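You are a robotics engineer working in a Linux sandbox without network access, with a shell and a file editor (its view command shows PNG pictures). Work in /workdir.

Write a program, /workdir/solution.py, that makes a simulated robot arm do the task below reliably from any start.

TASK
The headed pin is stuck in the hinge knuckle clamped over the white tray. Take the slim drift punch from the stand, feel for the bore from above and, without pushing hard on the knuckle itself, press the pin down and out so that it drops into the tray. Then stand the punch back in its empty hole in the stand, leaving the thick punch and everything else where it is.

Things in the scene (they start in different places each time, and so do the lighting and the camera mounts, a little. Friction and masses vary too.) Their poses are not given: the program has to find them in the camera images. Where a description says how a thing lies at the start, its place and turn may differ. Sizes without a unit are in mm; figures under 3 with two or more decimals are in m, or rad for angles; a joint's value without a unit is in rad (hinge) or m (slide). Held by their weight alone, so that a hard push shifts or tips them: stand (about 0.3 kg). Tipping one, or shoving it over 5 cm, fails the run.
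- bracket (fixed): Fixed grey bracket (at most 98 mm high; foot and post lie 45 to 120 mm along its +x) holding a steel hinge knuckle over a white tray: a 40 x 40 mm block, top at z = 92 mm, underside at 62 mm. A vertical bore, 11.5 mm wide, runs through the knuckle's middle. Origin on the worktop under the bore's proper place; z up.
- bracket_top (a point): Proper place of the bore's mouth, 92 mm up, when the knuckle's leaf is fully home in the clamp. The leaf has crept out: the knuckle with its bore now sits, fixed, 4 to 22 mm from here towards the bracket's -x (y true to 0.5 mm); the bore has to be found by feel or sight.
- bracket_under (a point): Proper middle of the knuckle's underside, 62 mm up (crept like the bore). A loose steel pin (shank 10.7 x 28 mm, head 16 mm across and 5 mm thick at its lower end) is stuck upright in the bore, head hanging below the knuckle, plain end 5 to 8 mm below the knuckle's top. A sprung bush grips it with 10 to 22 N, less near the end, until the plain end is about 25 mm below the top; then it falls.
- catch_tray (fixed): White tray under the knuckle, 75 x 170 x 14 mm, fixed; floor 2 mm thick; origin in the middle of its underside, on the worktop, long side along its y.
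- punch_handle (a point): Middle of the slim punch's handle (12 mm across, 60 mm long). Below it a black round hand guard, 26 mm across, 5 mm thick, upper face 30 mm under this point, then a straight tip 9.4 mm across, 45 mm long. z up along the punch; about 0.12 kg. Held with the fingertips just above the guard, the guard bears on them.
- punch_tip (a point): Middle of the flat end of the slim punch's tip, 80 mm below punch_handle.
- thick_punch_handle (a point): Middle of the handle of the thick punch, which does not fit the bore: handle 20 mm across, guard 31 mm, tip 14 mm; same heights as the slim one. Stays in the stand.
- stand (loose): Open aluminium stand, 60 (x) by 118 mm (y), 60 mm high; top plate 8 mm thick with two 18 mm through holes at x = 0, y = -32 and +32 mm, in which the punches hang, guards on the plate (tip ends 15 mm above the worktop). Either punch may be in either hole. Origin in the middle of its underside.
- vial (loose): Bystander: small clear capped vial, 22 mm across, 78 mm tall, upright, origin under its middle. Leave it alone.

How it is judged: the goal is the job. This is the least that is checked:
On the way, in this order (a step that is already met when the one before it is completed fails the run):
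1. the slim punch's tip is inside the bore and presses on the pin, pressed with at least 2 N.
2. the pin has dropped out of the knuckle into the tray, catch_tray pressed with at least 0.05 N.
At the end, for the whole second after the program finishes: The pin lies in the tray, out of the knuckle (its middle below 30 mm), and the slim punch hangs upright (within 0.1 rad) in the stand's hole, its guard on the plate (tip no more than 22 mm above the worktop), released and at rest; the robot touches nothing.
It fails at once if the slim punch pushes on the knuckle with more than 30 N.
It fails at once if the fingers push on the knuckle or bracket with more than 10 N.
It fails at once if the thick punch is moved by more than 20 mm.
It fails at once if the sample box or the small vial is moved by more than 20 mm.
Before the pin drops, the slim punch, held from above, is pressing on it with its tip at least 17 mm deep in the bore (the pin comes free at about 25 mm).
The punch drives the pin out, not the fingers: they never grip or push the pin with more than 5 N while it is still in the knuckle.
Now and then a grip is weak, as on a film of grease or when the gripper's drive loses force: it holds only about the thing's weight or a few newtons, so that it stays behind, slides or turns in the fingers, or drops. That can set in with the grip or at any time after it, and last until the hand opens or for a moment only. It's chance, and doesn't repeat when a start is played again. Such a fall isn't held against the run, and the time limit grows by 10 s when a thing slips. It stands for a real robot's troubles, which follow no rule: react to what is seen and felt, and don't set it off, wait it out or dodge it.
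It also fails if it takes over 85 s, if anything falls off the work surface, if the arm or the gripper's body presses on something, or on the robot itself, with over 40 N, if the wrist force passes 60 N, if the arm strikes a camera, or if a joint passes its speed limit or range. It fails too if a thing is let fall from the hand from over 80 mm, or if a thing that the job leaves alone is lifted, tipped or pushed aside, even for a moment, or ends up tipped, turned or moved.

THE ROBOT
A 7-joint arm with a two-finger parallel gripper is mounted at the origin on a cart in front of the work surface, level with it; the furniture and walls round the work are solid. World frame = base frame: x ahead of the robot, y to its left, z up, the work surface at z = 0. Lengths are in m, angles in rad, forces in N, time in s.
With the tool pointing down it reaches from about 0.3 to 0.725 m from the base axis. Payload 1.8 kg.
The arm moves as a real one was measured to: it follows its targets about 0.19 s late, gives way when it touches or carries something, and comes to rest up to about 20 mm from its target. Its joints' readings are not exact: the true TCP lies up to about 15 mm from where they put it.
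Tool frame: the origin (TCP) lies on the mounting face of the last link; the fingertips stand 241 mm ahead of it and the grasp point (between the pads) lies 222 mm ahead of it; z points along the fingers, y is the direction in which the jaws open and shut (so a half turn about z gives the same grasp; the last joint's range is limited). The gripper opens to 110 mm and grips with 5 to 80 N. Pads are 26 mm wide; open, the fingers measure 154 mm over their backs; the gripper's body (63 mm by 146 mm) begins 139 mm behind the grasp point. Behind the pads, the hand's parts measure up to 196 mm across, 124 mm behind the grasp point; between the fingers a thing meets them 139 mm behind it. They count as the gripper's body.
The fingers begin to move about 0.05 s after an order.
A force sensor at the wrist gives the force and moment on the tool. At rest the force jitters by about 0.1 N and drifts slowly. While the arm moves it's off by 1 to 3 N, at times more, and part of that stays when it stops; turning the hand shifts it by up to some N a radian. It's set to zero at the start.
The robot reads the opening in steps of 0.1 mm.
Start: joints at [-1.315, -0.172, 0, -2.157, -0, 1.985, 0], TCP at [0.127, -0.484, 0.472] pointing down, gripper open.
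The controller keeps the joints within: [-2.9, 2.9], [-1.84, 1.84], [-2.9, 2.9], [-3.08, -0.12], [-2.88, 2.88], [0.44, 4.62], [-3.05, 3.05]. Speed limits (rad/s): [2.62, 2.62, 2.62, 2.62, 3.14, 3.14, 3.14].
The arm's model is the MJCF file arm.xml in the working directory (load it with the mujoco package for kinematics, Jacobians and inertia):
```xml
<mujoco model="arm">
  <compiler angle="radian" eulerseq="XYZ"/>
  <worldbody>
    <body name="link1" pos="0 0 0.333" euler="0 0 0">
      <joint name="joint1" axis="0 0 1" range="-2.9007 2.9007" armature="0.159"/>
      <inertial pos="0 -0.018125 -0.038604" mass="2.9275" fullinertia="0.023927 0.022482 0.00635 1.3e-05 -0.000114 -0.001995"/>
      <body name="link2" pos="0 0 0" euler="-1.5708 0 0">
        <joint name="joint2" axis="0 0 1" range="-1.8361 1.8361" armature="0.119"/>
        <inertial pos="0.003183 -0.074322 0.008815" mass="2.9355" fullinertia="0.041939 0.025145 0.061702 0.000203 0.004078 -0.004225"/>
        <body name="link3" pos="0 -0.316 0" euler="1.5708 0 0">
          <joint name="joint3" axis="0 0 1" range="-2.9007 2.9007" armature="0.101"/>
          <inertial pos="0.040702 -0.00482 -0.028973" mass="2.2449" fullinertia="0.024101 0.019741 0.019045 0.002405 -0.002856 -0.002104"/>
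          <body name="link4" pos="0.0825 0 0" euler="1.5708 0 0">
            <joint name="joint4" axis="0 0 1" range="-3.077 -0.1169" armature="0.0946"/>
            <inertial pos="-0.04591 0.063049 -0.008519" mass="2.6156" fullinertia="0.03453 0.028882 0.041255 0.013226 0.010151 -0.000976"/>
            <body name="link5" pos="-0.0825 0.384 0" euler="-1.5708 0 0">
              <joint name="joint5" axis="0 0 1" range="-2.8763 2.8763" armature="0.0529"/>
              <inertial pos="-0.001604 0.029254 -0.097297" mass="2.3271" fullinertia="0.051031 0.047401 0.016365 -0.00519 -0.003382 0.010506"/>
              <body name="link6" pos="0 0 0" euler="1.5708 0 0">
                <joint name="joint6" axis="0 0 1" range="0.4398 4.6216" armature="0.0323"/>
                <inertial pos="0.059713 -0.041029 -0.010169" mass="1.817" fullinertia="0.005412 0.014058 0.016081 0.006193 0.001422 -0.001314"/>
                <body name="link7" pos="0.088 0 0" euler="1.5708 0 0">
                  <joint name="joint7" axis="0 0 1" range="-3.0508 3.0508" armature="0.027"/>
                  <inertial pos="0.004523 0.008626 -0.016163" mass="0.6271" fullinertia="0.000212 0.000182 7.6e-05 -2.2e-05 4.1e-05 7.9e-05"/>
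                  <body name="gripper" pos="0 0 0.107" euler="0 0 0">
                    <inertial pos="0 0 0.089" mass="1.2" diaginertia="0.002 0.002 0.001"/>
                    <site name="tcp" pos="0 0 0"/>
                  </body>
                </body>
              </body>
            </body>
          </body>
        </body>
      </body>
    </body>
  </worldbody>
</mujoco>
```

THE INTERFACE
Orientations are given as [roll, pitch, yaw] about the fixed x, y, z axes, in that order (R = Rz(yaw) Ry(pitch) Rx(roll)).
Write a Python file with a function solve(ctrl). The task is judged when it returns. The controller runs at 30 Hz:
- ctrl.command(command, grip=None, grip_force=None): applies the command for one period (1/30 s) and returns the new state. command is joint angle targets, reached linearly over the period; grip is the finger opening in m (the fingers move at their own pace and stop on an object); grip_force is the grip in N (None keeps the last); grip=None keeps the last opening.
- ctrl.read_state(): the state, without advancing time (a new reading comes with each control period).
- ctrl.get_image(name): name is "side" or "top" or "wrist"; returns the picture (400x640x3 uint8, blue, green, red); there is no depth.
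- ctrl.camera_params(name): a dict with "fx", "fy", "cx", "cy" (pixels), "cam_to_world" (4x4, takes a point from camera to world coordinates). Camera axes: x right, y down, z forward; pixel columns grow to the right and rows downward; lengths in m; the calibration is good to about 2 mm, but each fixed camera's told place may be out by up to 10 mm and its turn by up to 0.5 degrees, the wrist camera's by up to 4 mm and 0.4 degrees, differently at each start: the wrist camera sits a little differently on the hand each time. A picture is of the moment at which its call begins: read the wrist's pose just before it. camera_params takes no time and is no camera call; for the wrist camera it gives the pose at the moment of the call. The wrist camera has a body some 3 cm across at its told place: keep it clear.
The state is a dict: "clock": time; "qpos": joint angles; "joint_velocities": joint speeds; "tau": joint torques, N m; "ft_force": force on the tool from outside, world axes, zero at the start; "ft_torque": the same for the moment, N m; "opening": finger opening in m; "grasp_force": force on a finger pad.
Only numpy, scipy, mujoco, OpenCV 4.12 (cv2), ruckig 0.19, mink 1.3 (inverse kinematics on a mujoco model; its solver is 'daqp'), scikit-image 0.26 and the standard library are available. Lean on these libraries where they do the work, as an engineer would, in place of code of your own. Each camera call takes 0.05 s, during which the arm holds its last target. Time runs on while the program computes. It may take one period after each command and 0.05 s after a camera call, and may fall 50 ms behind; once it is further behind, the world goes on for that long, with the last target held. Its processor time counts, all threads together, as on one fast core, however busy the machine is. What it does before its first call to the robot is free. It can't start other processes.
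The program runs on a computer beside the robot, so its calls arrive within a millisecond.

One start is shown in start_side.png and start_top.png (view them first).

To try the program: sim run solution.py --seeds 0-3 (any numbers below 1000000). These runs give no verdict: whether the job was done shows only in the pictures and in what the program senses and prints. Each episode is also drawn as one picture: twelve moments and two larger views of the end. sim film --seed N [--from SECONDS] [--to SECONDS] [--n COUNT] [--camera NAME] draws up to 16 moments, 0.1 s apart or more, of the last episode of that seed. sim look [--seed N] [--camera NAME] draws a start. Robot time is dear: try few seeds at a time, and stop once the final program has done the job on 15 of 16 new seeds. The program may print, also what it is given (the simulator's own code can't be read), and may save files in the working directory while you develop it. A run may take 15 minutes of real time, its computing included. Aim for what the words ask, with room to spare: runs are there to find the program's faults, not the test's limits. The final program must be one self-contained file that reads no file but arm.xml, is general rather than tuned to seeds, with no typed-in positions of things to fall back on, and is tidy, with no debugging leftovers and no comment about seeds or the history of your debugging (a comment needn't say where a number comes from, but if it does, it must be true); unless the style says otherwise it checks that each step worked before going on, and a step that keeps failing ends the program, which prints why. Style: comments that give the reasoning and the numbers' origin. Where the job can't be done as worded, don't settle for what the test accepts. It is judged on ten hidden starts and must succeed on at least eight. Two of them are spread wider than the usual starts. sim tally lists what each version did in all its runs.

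View /workdir/start_side.png

View /workdir/start_top.png

```bash
cd /workdir; ls -la; sim --help; nproc; python -V
```

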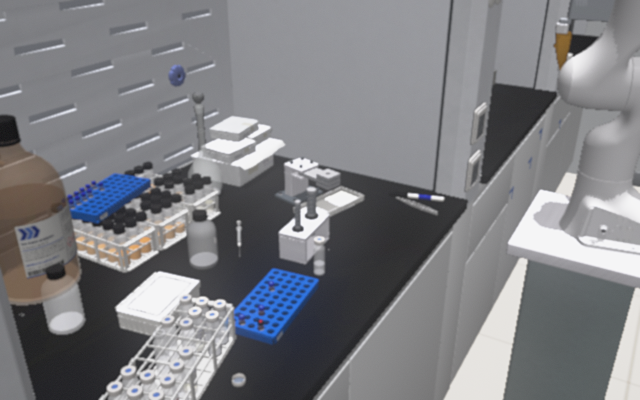

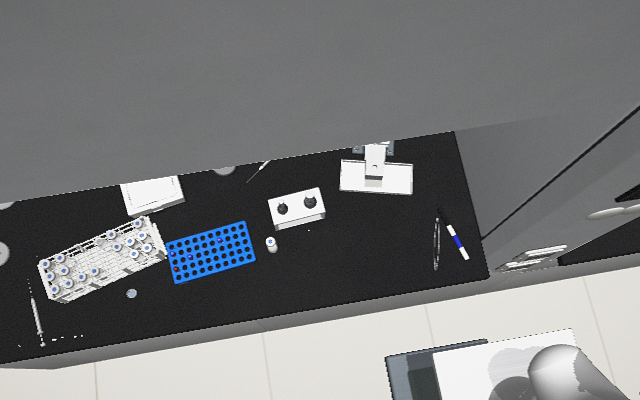

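```text
total 740
drwxr-xr-x  3 agent agent   4096 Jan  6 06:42 .
drwxr-xr-x 23 root  root    4096 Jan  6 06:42 ..
-rw-r--r--  1 agent agent   2514 Jan  1  1970 arm.xml
drwxr-xr-x  2 agent agent   4096 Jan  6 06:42 pics
-rw-r--r--  1 agent agent 332109 Jan  1  1970 start_side.png
-rw-r--r--  1 agent agent 401697 Jan  1  1970 start_top.png
usage: sim [-h] {run,look,film,tally} ...

positional arguments:
  {run,look,film,tally}

options:
  -h, --help            show this help message and exit
4
Python 3.13.15
```

```bash
cd /workdir; for c in run look film tally; do sim $c --help; done; ls pics; for s in 1 2 3 4 5 6; do sim look --seed $s; done; ls pics
```

```text
usage: sim run [-h] [--seeds SEEDS] [--film] program

positional arguments:
  program

options:
  -h, --help     show this help message and exit
  --seeds SEEDS
  --film
usage: sim look [-h] [--seed SEED] [--camera CAMERA]

options:
  -h, --help       show this help message and exit
  --seed SEED
  --camera CAMERA
usage: sim film [-h] [--seed SEED] [--from START] [--to STOP] [--n N]
                [--camera CAMERA]

options:
  -h, --help       show this help message and exit
  --seed SEED
  --from START
  --to STOP
  --n N
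  --camera CAMERA
usage: sim tally [-h] [program]

positional arguments:
  program

options:
  -h, --help  show this help message and exit
picture: /workdir/pics/look_1.png
picture: /workdir/pics/look_2.png
picture: /workdir/pics/look_3.png
picture: /workdir/pics/look_4.png
picture: /workdir/pics/look_5.png
picture: /workdir/pics/look_6.png
look_1.png
look_2.png
look_3.png
look_4.png
look_5.png
look_6.png
```

```bash
cd /workdir; python -c "
import cv2,numpy as np
ims=[cv2.imread(f'pics/look_{s}.png') for s in range(1,7)]
print(ims[0].shape)
"; sim look --seed 1 --camera top; sim look --seed 1 --camera wrist; ls pics
```

View /workdir/pics/look_2.png

```text
(400, 640, 3)
picture: /workdir/pics/look_7.png
picture: /workdir/pics/look_8.png
look_1.png
look_2.png
look_3.png
look_4.png
look_5.png
look_6.png
look_7.png
look_8.png
```

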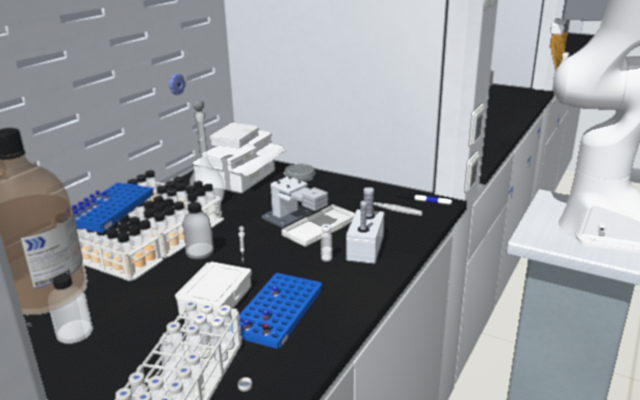

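```bash
cd /workdir; for s in 2 3 4 5 6 7 8 9; do sim look --seed $s --camera top; done; python -c "
import cv2,numpy as np
ims=[cv2.imread(f'pics/look_{s}.png') for s in [7,8,9,10,11,12,13,14,15,16,1,3]]
cv2.imwrite('m.png',np.vstack([np.hstack(ims[i:i+3]) for i in range(0,12,3)]))
"
```

View /workdir/m.png

```text
picture: /workdir/pics/look_9.png
picture: /workdir/pics/look_10.png
picture: /workdir/pics/look_11.png
picture: /workdir/pics/look_12.png
picture: /workdir/pics/look_13.png
picture: /workdir/pics/look_14.png
picture: /workdir/pics/look_15.png
picture: /workdir/pics/look_16.png
```

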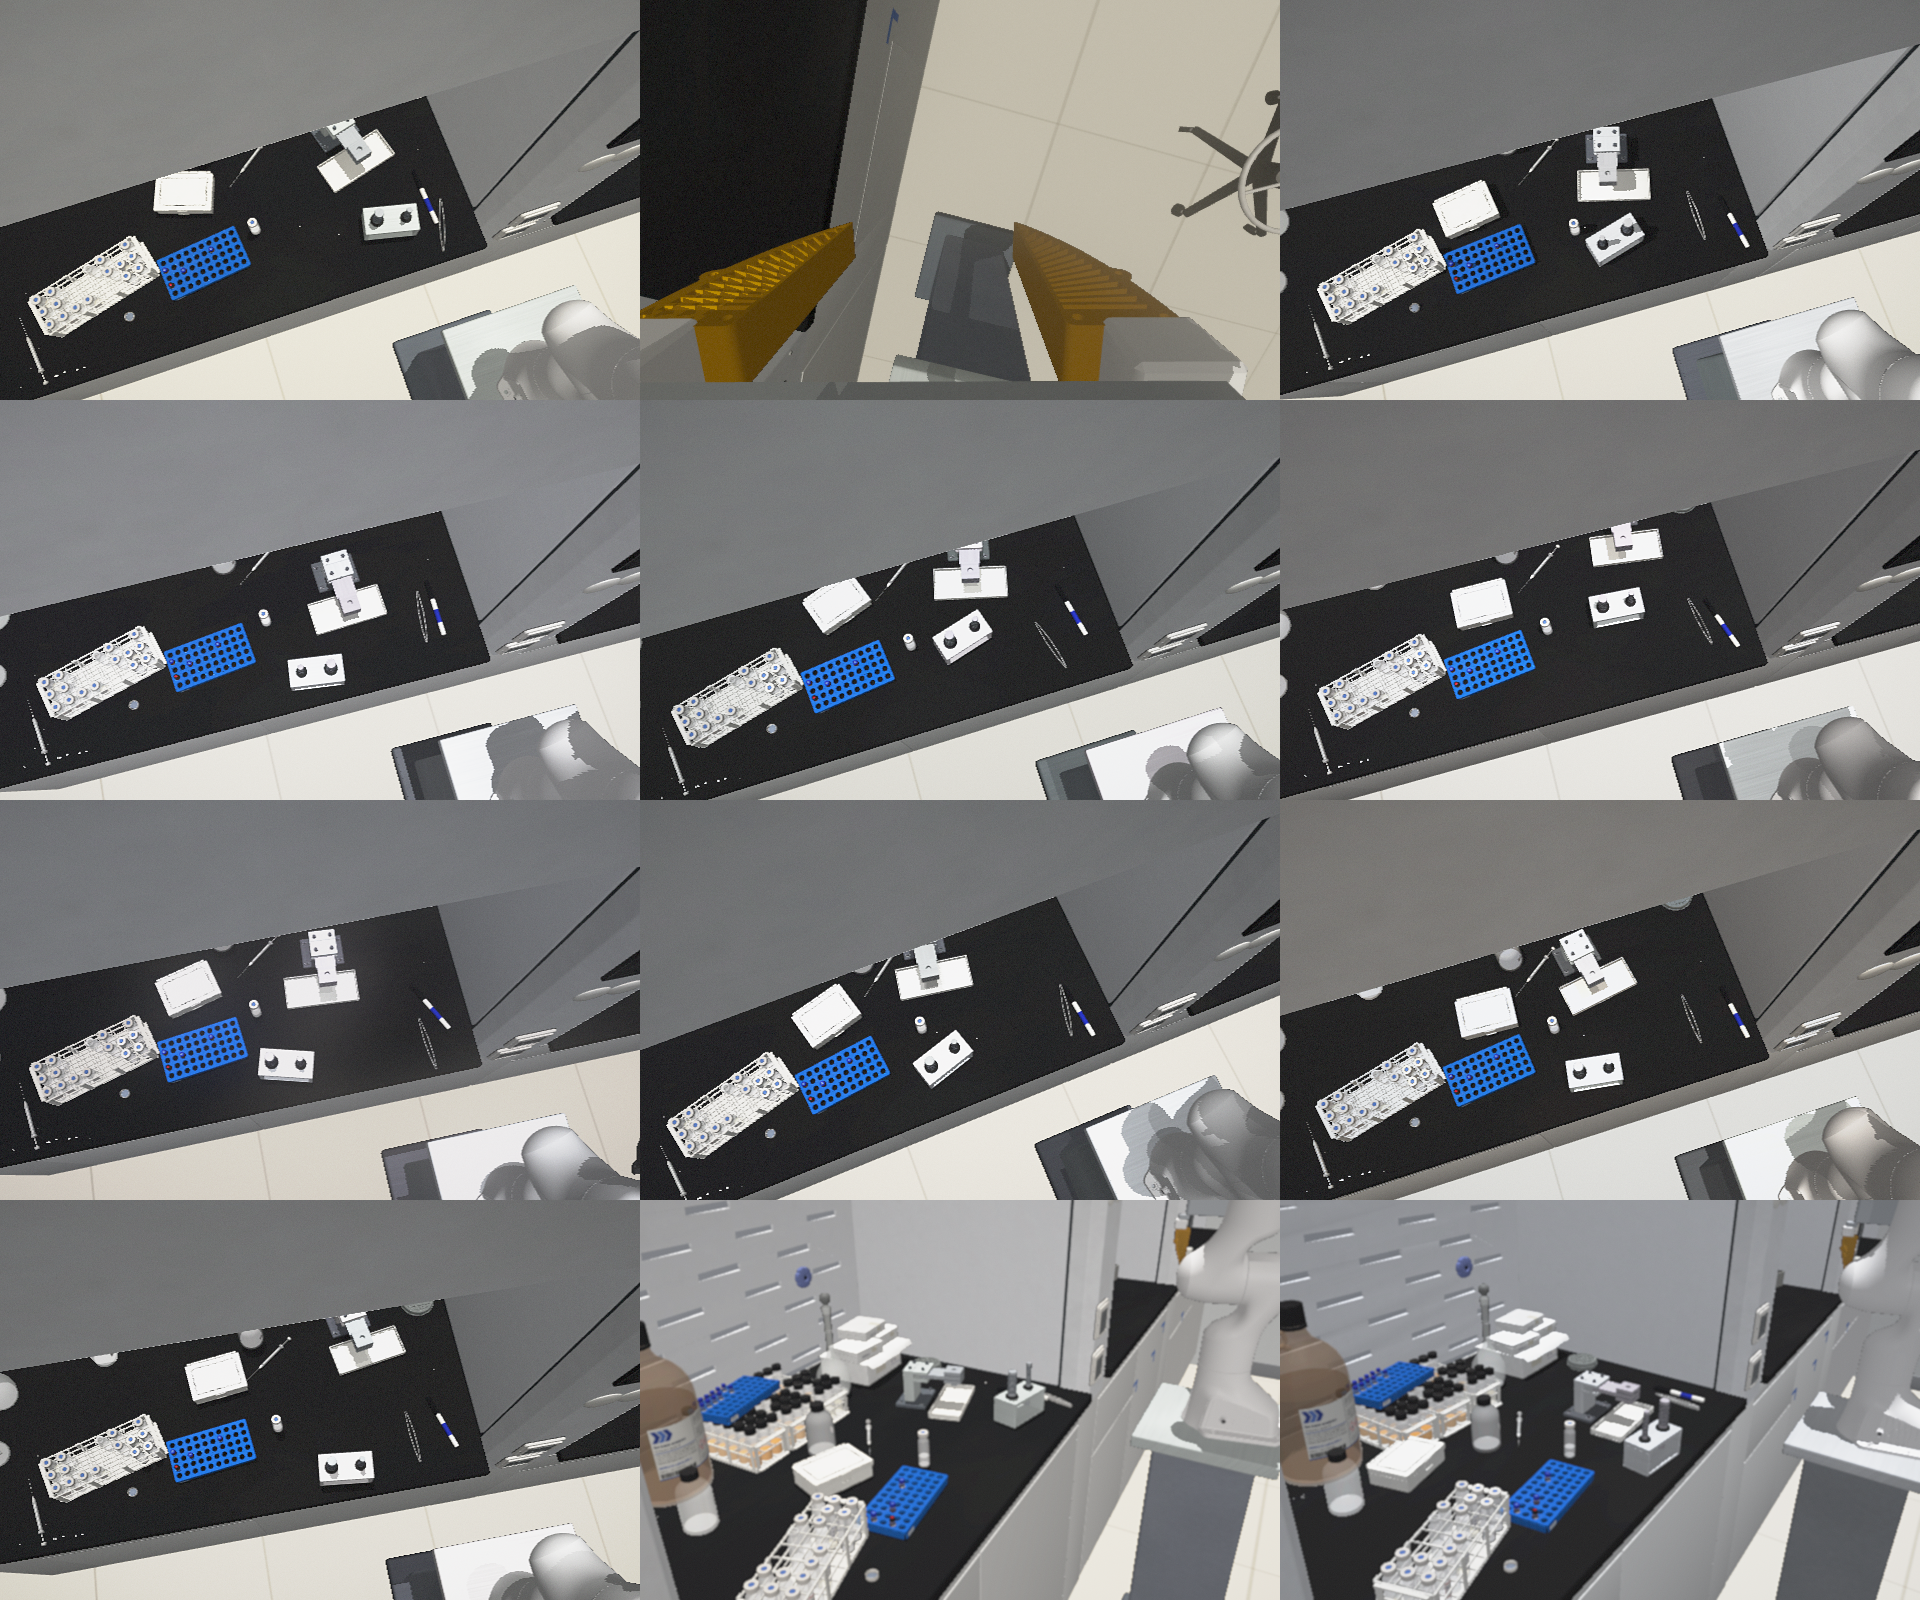

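```bash
cd /workdir; mkdir -p d; cat > p0.py <<'E'
import numpy as np, pickle, mujoco,time
np.set_printoptions(precision=4,suppress=True)
def solve(ctrl):
    s=ctrl.read_state(); print(s)
    m=mujoco.MjModel.from_xml_path('arm.xml'); d=mujoco.MjData(m); d.qpos[:]=s['qpos']; mujoco.mj_forward(m,d)
    T=np.eye(4);T[:3,:3]=d.site_xmat[0].reshape(3,3);T[:3,3]=d.site_xpos[0];print(T)
    o={}
    for n in ['side','top','wrist']:
        p=ctrl.camera_params(n); print(n,p); o[n]=(ctrl.get_image(n),p)
    print(np.linalg.inv(T)@np.array(p['cam_to_world']))
    pickle.dump(o,open(f'd/s{int(time.time()*1000)%10**8}.pk','wb'))
E
sim run p0.py --seeds 0-1; ls d
```

```text
seed 0: ran (1.45 s)
  peaks (forces smoothed over 0.04 s; joint_speed as a share of its limit): {'wrist_N': 0.07, 'joint_speed': 0.0}
  printed:
    {'clock': 0.0, 'qpos': array([-1.315 , -0.1693,  0.    , -2.1636, -0.    ,  1.9848,  0.    ]), 'joint_velocities': array([-0.0008, -0.0014, -0.0007, -0.0011,  0.0004,  0.0011,  0.0008]), 'tau': array([ -0.0138, -28.0616,  -0.1672,  26.231 ,   0.7624,   2.9216,
             0.0675]), 'ft_force': array([0., 0., 0.]), 'ft_torque': array([-0.0044, -0.0029, -0.0066]), 'grasp_force': 0.0, 'opening': 0.11046399999999999}
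    [[ 0.253  -0.9675 -0.0024  0.1263]
     [-0.9674 -0.253   0.0093 -0.4828]
     [-0.0096 -0.     -1.      0.4679]
     [ 0.      0.      0.      1.    ]]
    side {'fx': 605.6915351097782, 'fy': 605.6915351097782, 'cx': 317.724076503545, 'cy': 198.67306299549847, 'cam_to_world': array([[-0.8693, -0.2001,  0.4519, -0.0962],
           [-0.4941,  0.3748, -0.7845,  1.3641],
           [-0.0125, -0.9052, -0.4247,  0.6429],
           [ 0.    ,  0.    ,  0.    ,  1.    ]])}
    top {'fx': 598.864956858496, 'fy': 598.864956858496, 'cx': 320.87600451579357, 'cy': 196.46285856643036, 'cam_to_world': array([[-0.2479, -0.9238,  0.292 ,  0.1439],
           [-0.9688,  0.2357, -0.0766,  0.4446],
           [ 0.0019, -0.3018, -0.9534,  1.3385],
           [ 0.    ,  0.    ,  0.    ,  1.    ]])}
    wrist {'fx': 334.1039384514558, 'fy': 334.1039384514558, 'cx': 324.3606472850089, 'cy': 203.54765085315285, 'cam_to_world': array([[-0.9678, -0.2446, -0.0597,  0.1267],
           [-0.2517,  0.9407,  0.2276, -0.5603],
           [ 0.0005,  0.2353, -0.9719,  0.4464],
           [ 0.    ,  0.    ,  0.    ,  1.    ]])}
    [[-0.0013 -0.9741 -0.226   0.0753]
     [ 1.     -0.0014  0.0002  0.0192]
     [-0.0005 -0.226   0.9741  0.0208]
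     [ 0.      0.      0.      1.    ]]
seed 1: ran (1.45 s)
  peaks (forces smoothed over 0.04 s; joint_speed as a share of its limit): {'wrist_N': 0.07, 'joint_speed': 0.0}
  printed:
    {'clock': 0.0, 'qpos': array([-1.315 , -0.1693,  0.    , -2.1636,  0.    ,  1.9848, -0.    ]), 'joint_velocities': array([-0.0007, -0.001 ,  0.0012, -0.0003,  0.0005,  0.0003,  0.0011]), 'tau': array([ -0.0119, -28.0476,  -0.1605,  26.2476,   0.7749,   2.927 ,
             0.0673]), 'ft_force': array([0., 0., 0.]), 'ft_torque': array([ 0.0065, -0.015 ,  0.0044]), 'grasp_force': 0.0, 'opening': 0.11046399999999999}
    [[ 0.253  -0.9675 -0.0024  0.1263]
     [-0.9674 -0.253   0.0093 -0.4828]
     [-0.0096 -0.     -1.      0.4679]
     [ 0.      0.      0.      1.    ]]
    side {'fx': 605.6915351097782, 'fy': 605.6915351097782, 'cx': 317.724076503545, 'cy': 198.67306299549847, 'cam_to_world': array([[-0.8785, -0.2066,  0.4307, -0.0785],
           [-0.4777,  0.3902, -0.7871,  1.3687],
           [-0.0055, -0.8973, -0.4415,  0.6666],
           [ 0.    ,  0.    ,  0.    ,  1.    ]])}
    top {'fx': 598.864956858496, 'fy': 598.864956858496, 'cx': 320.87600451579357, 'cy': 196.46285856643036, 'cam_to_world': array([[-0.314 , -0.9104,  0.2695,  0.1387],
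           [-0.9494,  0.3043, -0.0783,  0.4354],
           [-0.0107, -0.2804, -0.9598,  1.3308],
           [ 0.    ,  0.    ,  0.    ,  1.    ]])}
    wrist {'fx': 334.1039384514558, 'fy': 334.1039384514558, 'cx': 324.3606472850089, 'cy': 203.54765085315285, 'cam_to_world': array([[-0.9678, -0.2446, -0.0597,  0.1267],
           [-0.2517,  0.9407,  0.2276, -0.5603],
           [ 0.0005,  0.2353, -0.9719,  0.4464],
           [ 0.    ,  0.    ,  0.    ,  1.    ]])}
    [[-0.0013 -0.9741 -0.226   0.0753]
     [ 1.     -0.0014  0.0002  0.0192]
     [-0.0005 -0.226   0.9741  0.0208]
     [ 0.      0.      0.      1.    ]]
2 run
s17977264.pk
s17981173.pk
```

```bash
cd /workdir; cat > ortho.py <<'E'
import pickle,glob,cv2,numpy as np
def ortho(im,p,z,x0=-0.1,x1=0.9,y0=-0.6,y1=0.8,r=0.0015):
    xs=np.arange(x1,x0,-r);ys=np.arange(y1,y0,-r)
    X,Y=np.meshgrid(xs,ys,indexing='ij')
    P=np.stack([X,Y,0*X+z,0*X+1],-1)@np.linalg.inv(p['cam_to_world']).T
    o=cv2.remap(im,(p['fx']*P[...,0]/P[...,2]+p['cx']).astype('f'),(p['fy']*P[...,1]/P[...,2]+p['cy']).astype('f'),cv2.INTER_LINEAR)
    for x in np.arange(x0,x1,.1):
        v=int((x1-x)/r);cv2.line(o,(0,v),(2000,v),(0,160,0));cv2.putText(o,'%.1f'%x,(0,v),0,.4,(0,0,255))
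    for y in np.arange(y0,y1,.1):
        u=int((y1-y)/r);cv2.line(o,(u,0),(u,2000),(0,160,0));cv2.putText(o,'%.1f'%y,(u,12),0,.4,(0,0,255))
    return o
if __name__=='__main__':
  r=[]
  for f in sorted(glob.glob('d/s*.pk')):
    o=pickle.load(open(f,'rb'))
    r.append(np.hstack([ortho(*o['top'],0),ortho(*o['side'],0)]))
  cv2.imwrite('m.png',np.vstack(r))
E
python ortho.py; ls pics
```

View /workdir/m.png

```text
look_1.png
look_10.png
look_11.png
look_12.png
look_13.png
look_14.png
look_15.png
look_16.png
look_2.png
look_3.png
look_4.png
look_5.png
look_6.png
look_7.png
look_8.png
look_9.png
```

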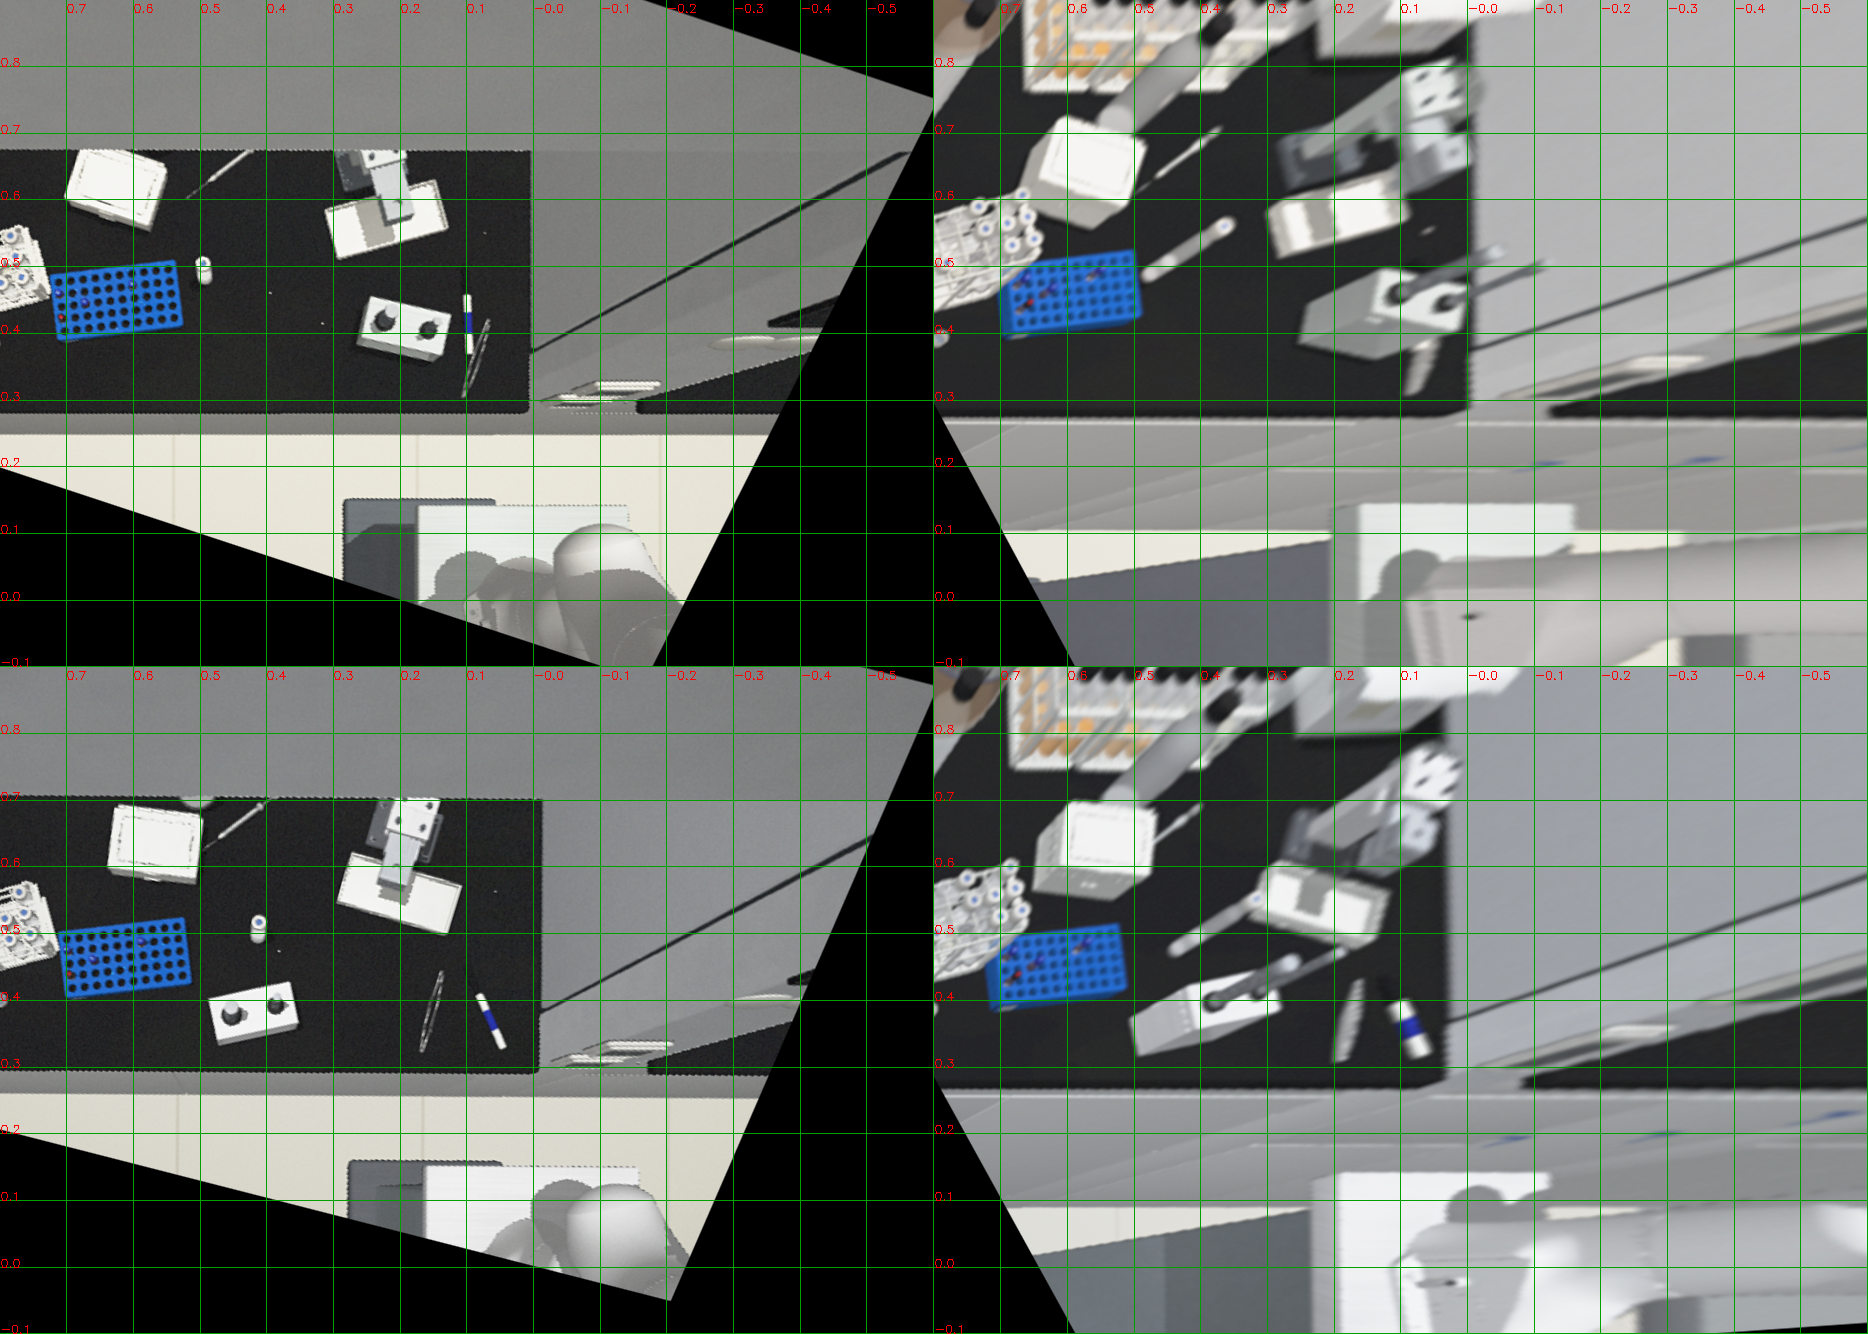

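```bash
cd /workdir; sim film --seed 0 --n 2; sim film --seed 0 --n 2 --camera foo; sim look --camera foo; sim run p0.py --seeds 2 --film | tail -3
```

```text
picture: /workdir/pics/part_0_0.png
     [-0.0005 -0.226   0.9741  0.0209]
     [ 0.      0.      0.      1.    ]]
1 run
refused: cameras: side, top, wrist
refused: cameras: side, top, wrist
```

View /workdir/pics/part_0_0.png

```bash
cd /workdir; ls -t pics | head -3; ls
```

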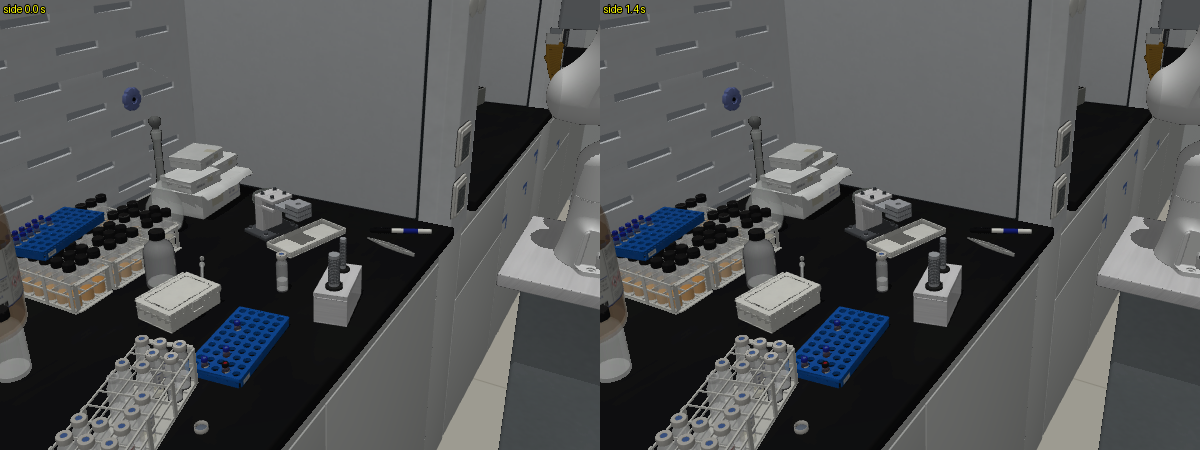

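```text
part_0_0.png
look_16.png
look_15.png
arm.xml
d
m.png
ortho.py
p0.py
pics
start_side.png
start_top.png
```

```bash
cd /workdir; cat > base.py <<'E'
import numpy as np, mujoco, mink, ruckig, pickle, time
from scipy.spatial.transform import Rotation as Rot
DT=1/30
M=mujoco.MjModel.from_xml_path('arm.xml'); D=mujoco.MjData(M)
def fk(q):
    D.qpos[:]=q; mujoco.mj_kinematics(M,D); T=np.eye(4);T[:3,:3]=D.site_xmat[0].reshape(3,3);T[:3,3]=D.site_xpos[0];return T
def jac(q):
    D.qpos[:]=q; mujoco.mj_kinematics(M,D); mujoco.mj_comPos(M,D); J=np.zeros((6,7)); mujoco.mj_jacSite(M,D,J[:3],J[3:],0); return J
def pose(p,yaw):
    T=np.eye(4);T[:3,:3]=Rot.from_euler('xyz',[np.pi,0,yaw]).as_matrix();T[:3,3]=p;return T
cfg=mink.Configuration(M); task=mink.FrameTask('tcp','site',1,0.5); post=mink.PostureTask(M,cost=[0,0,0.1,0,0,0,0])
def ik(T,q,q3=-0.3,n=30):
    cfg.update(q); task.set_target(mink.SE3.from_matrix(T)); post.set_target(np.array([0,0,q3,0,0,0,0.]))
    for i in range(n):
        v=mink.solve_ik(cfg,[task,post],1.0,'daqp',1e-6); v*=min(1,0.3/max(1e-9,abs(v).max())); cfg.integrate_inplace(v,1.0)
        if abs(v).max()<1e-5:break
    return cfg.q.copy()
def traj(q0,q1,v=1.2,a=2.5,j=12):
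    n=len(q0);i=ruckig.InputParameter(n);i.current_position=q0;i.target_position=q1;i.max_velocity=[v]*n;i.max_acceleration=[a]*n;i.max_jerk=[j]*n
    i.synchronization=ruckig.Synchronization.Phase
    t=ruckig.Trajectory(n);ruckig.Ruckig(n).calculate(i,t)
    return [np.array(t.at_time(min(x,t.duration))[0]) for x in np.arange(DT,t.duration+DT,DT)]
E
cat > t.py <<'E'
from base import *
np.set_printoptions(precision=3,suppress=True)
q0=np.array([-1.315,-0.172,0,-2.157,0,1.985,0])
for r,z in [(0.14,0.6),(0.14,0.65),(0.15,0.55),(0.13,0.7)]:
    q=ik(pose([r,0,z],0),np.array([0,-1.2,0,-2.5,0,1.3,0]),0);fk(q);print(q,D.xpos[4],D.xpos[5])
for p in [(0.4,0.3,0.5),(0.55,0.18,0.39),(0.36,0.17,0.31),(0.38,0.45,0.31),(0.62,0.3,0.36)]:
    for q3 in (0,-0.4):
        q=ik(pose(p,np.pi/2),np.array([.6,0,0,-2.2,0,2,-1]),q3);fk(q);print(p,q,D.xpos[4],D.xpos[5],D.xipos[5])
E
python t.py
```

```text
[-0.    -1.293 -0.    -2.517 -0.     1.225 -0.   ] [-0.281  0.     0.499] [0.052 0.    0.707]
[-0.    -1.2    0.    -2.349 -0.     1.149 -0.   ] [-0.265  0.     0.525] [0.052 0.    0.757]
[-0.    -1.349 -0.    -2.672 -0.     1.323 -0.   ] [-0.29   0.     0.483] [0.062 0.    0.657]
[-0.    -1.125  0.    -2.173 -0.     1.048 -0.   ] [-0.249  0.     0.544] [0.042 0.    0.807]
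(0.4, 0.3, 0.5) [ 0.643 -0.186 -0.    -2.101 -0.     1.915 -0.927] [0.018 0.014 0.659] [0.33  0.247 0.607] [0.239 0.216 0.641]
(0.4, 0.3, 0.5) [ 1.074 -0.203 -0.4   -2.1   -0.083  1.912 -0.861] [ 0.033 -0.006  0.658] [0.333 0.243 0.607] [0.245 0.205 0.641]
(0.55, 0.18, 0.39) [ 0.316  0.131  0.    -2.011 -0.     2.143 -1.255] [0.117 0.038 0.635] [0.466 0.153 0.497] [0.38  0.155 0.551]
(0.55, 0.18, 0.39) [ 0.702  0.142 -0.4   -2.011  0.066  2.141 -1.3  ] [0.112 0.053 0.635] [0.465 0.156 0.497] [0.379 0.163 0.551]
(0.36, 0.17, 0.31) [ 0.441 -0.252  0.    -2.7   -0.     2.448 -1.13 ] [0.001 0.001 0.66 ] [0.28  0.132 0.417] [0.213 0.133 0.493]
(0.36, 0.17, 0.31) [ 0.823 -0.271 -0.4   -2.697 -0.162  2.44  -1.01 ] [ 0.016 -0.03   0.658] [0.285 0.123 0.417] [0.218 0.115 0.492]
(0.38, 0.45, 0.31) [ 0.87   0.266  0.    -2.049 -0.     2.315 -0.701] [0.105 0.124 0.616] [0.323 0.383 0.417] [0.255 0.348 0.484]
(0.38, 0.45, 0.31) [ 1.254  0.287 -0.4   -2.047  0.15   2.307 -0.803] [0.081 0.144 0.614] [0.317 0.389 0.417] [0.245 0.361 0.484]
(0.62, 0.3, 0.36) [ 0.451  0.494 -0.    -1.56  -0.     2.054 -1.12 ] [0.2   0.097 0.572] [0.541 0.262 0.467] [0.451 0.251 0.514]
(0.62, 0.3, 0.36) [ 0.775  0.527 -0.4   -1.556  0.221  2.038 -1.247] [0.183 0.134 0.568] [0.537 0.272 0.467] [0.446 0.272 0.512]
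```

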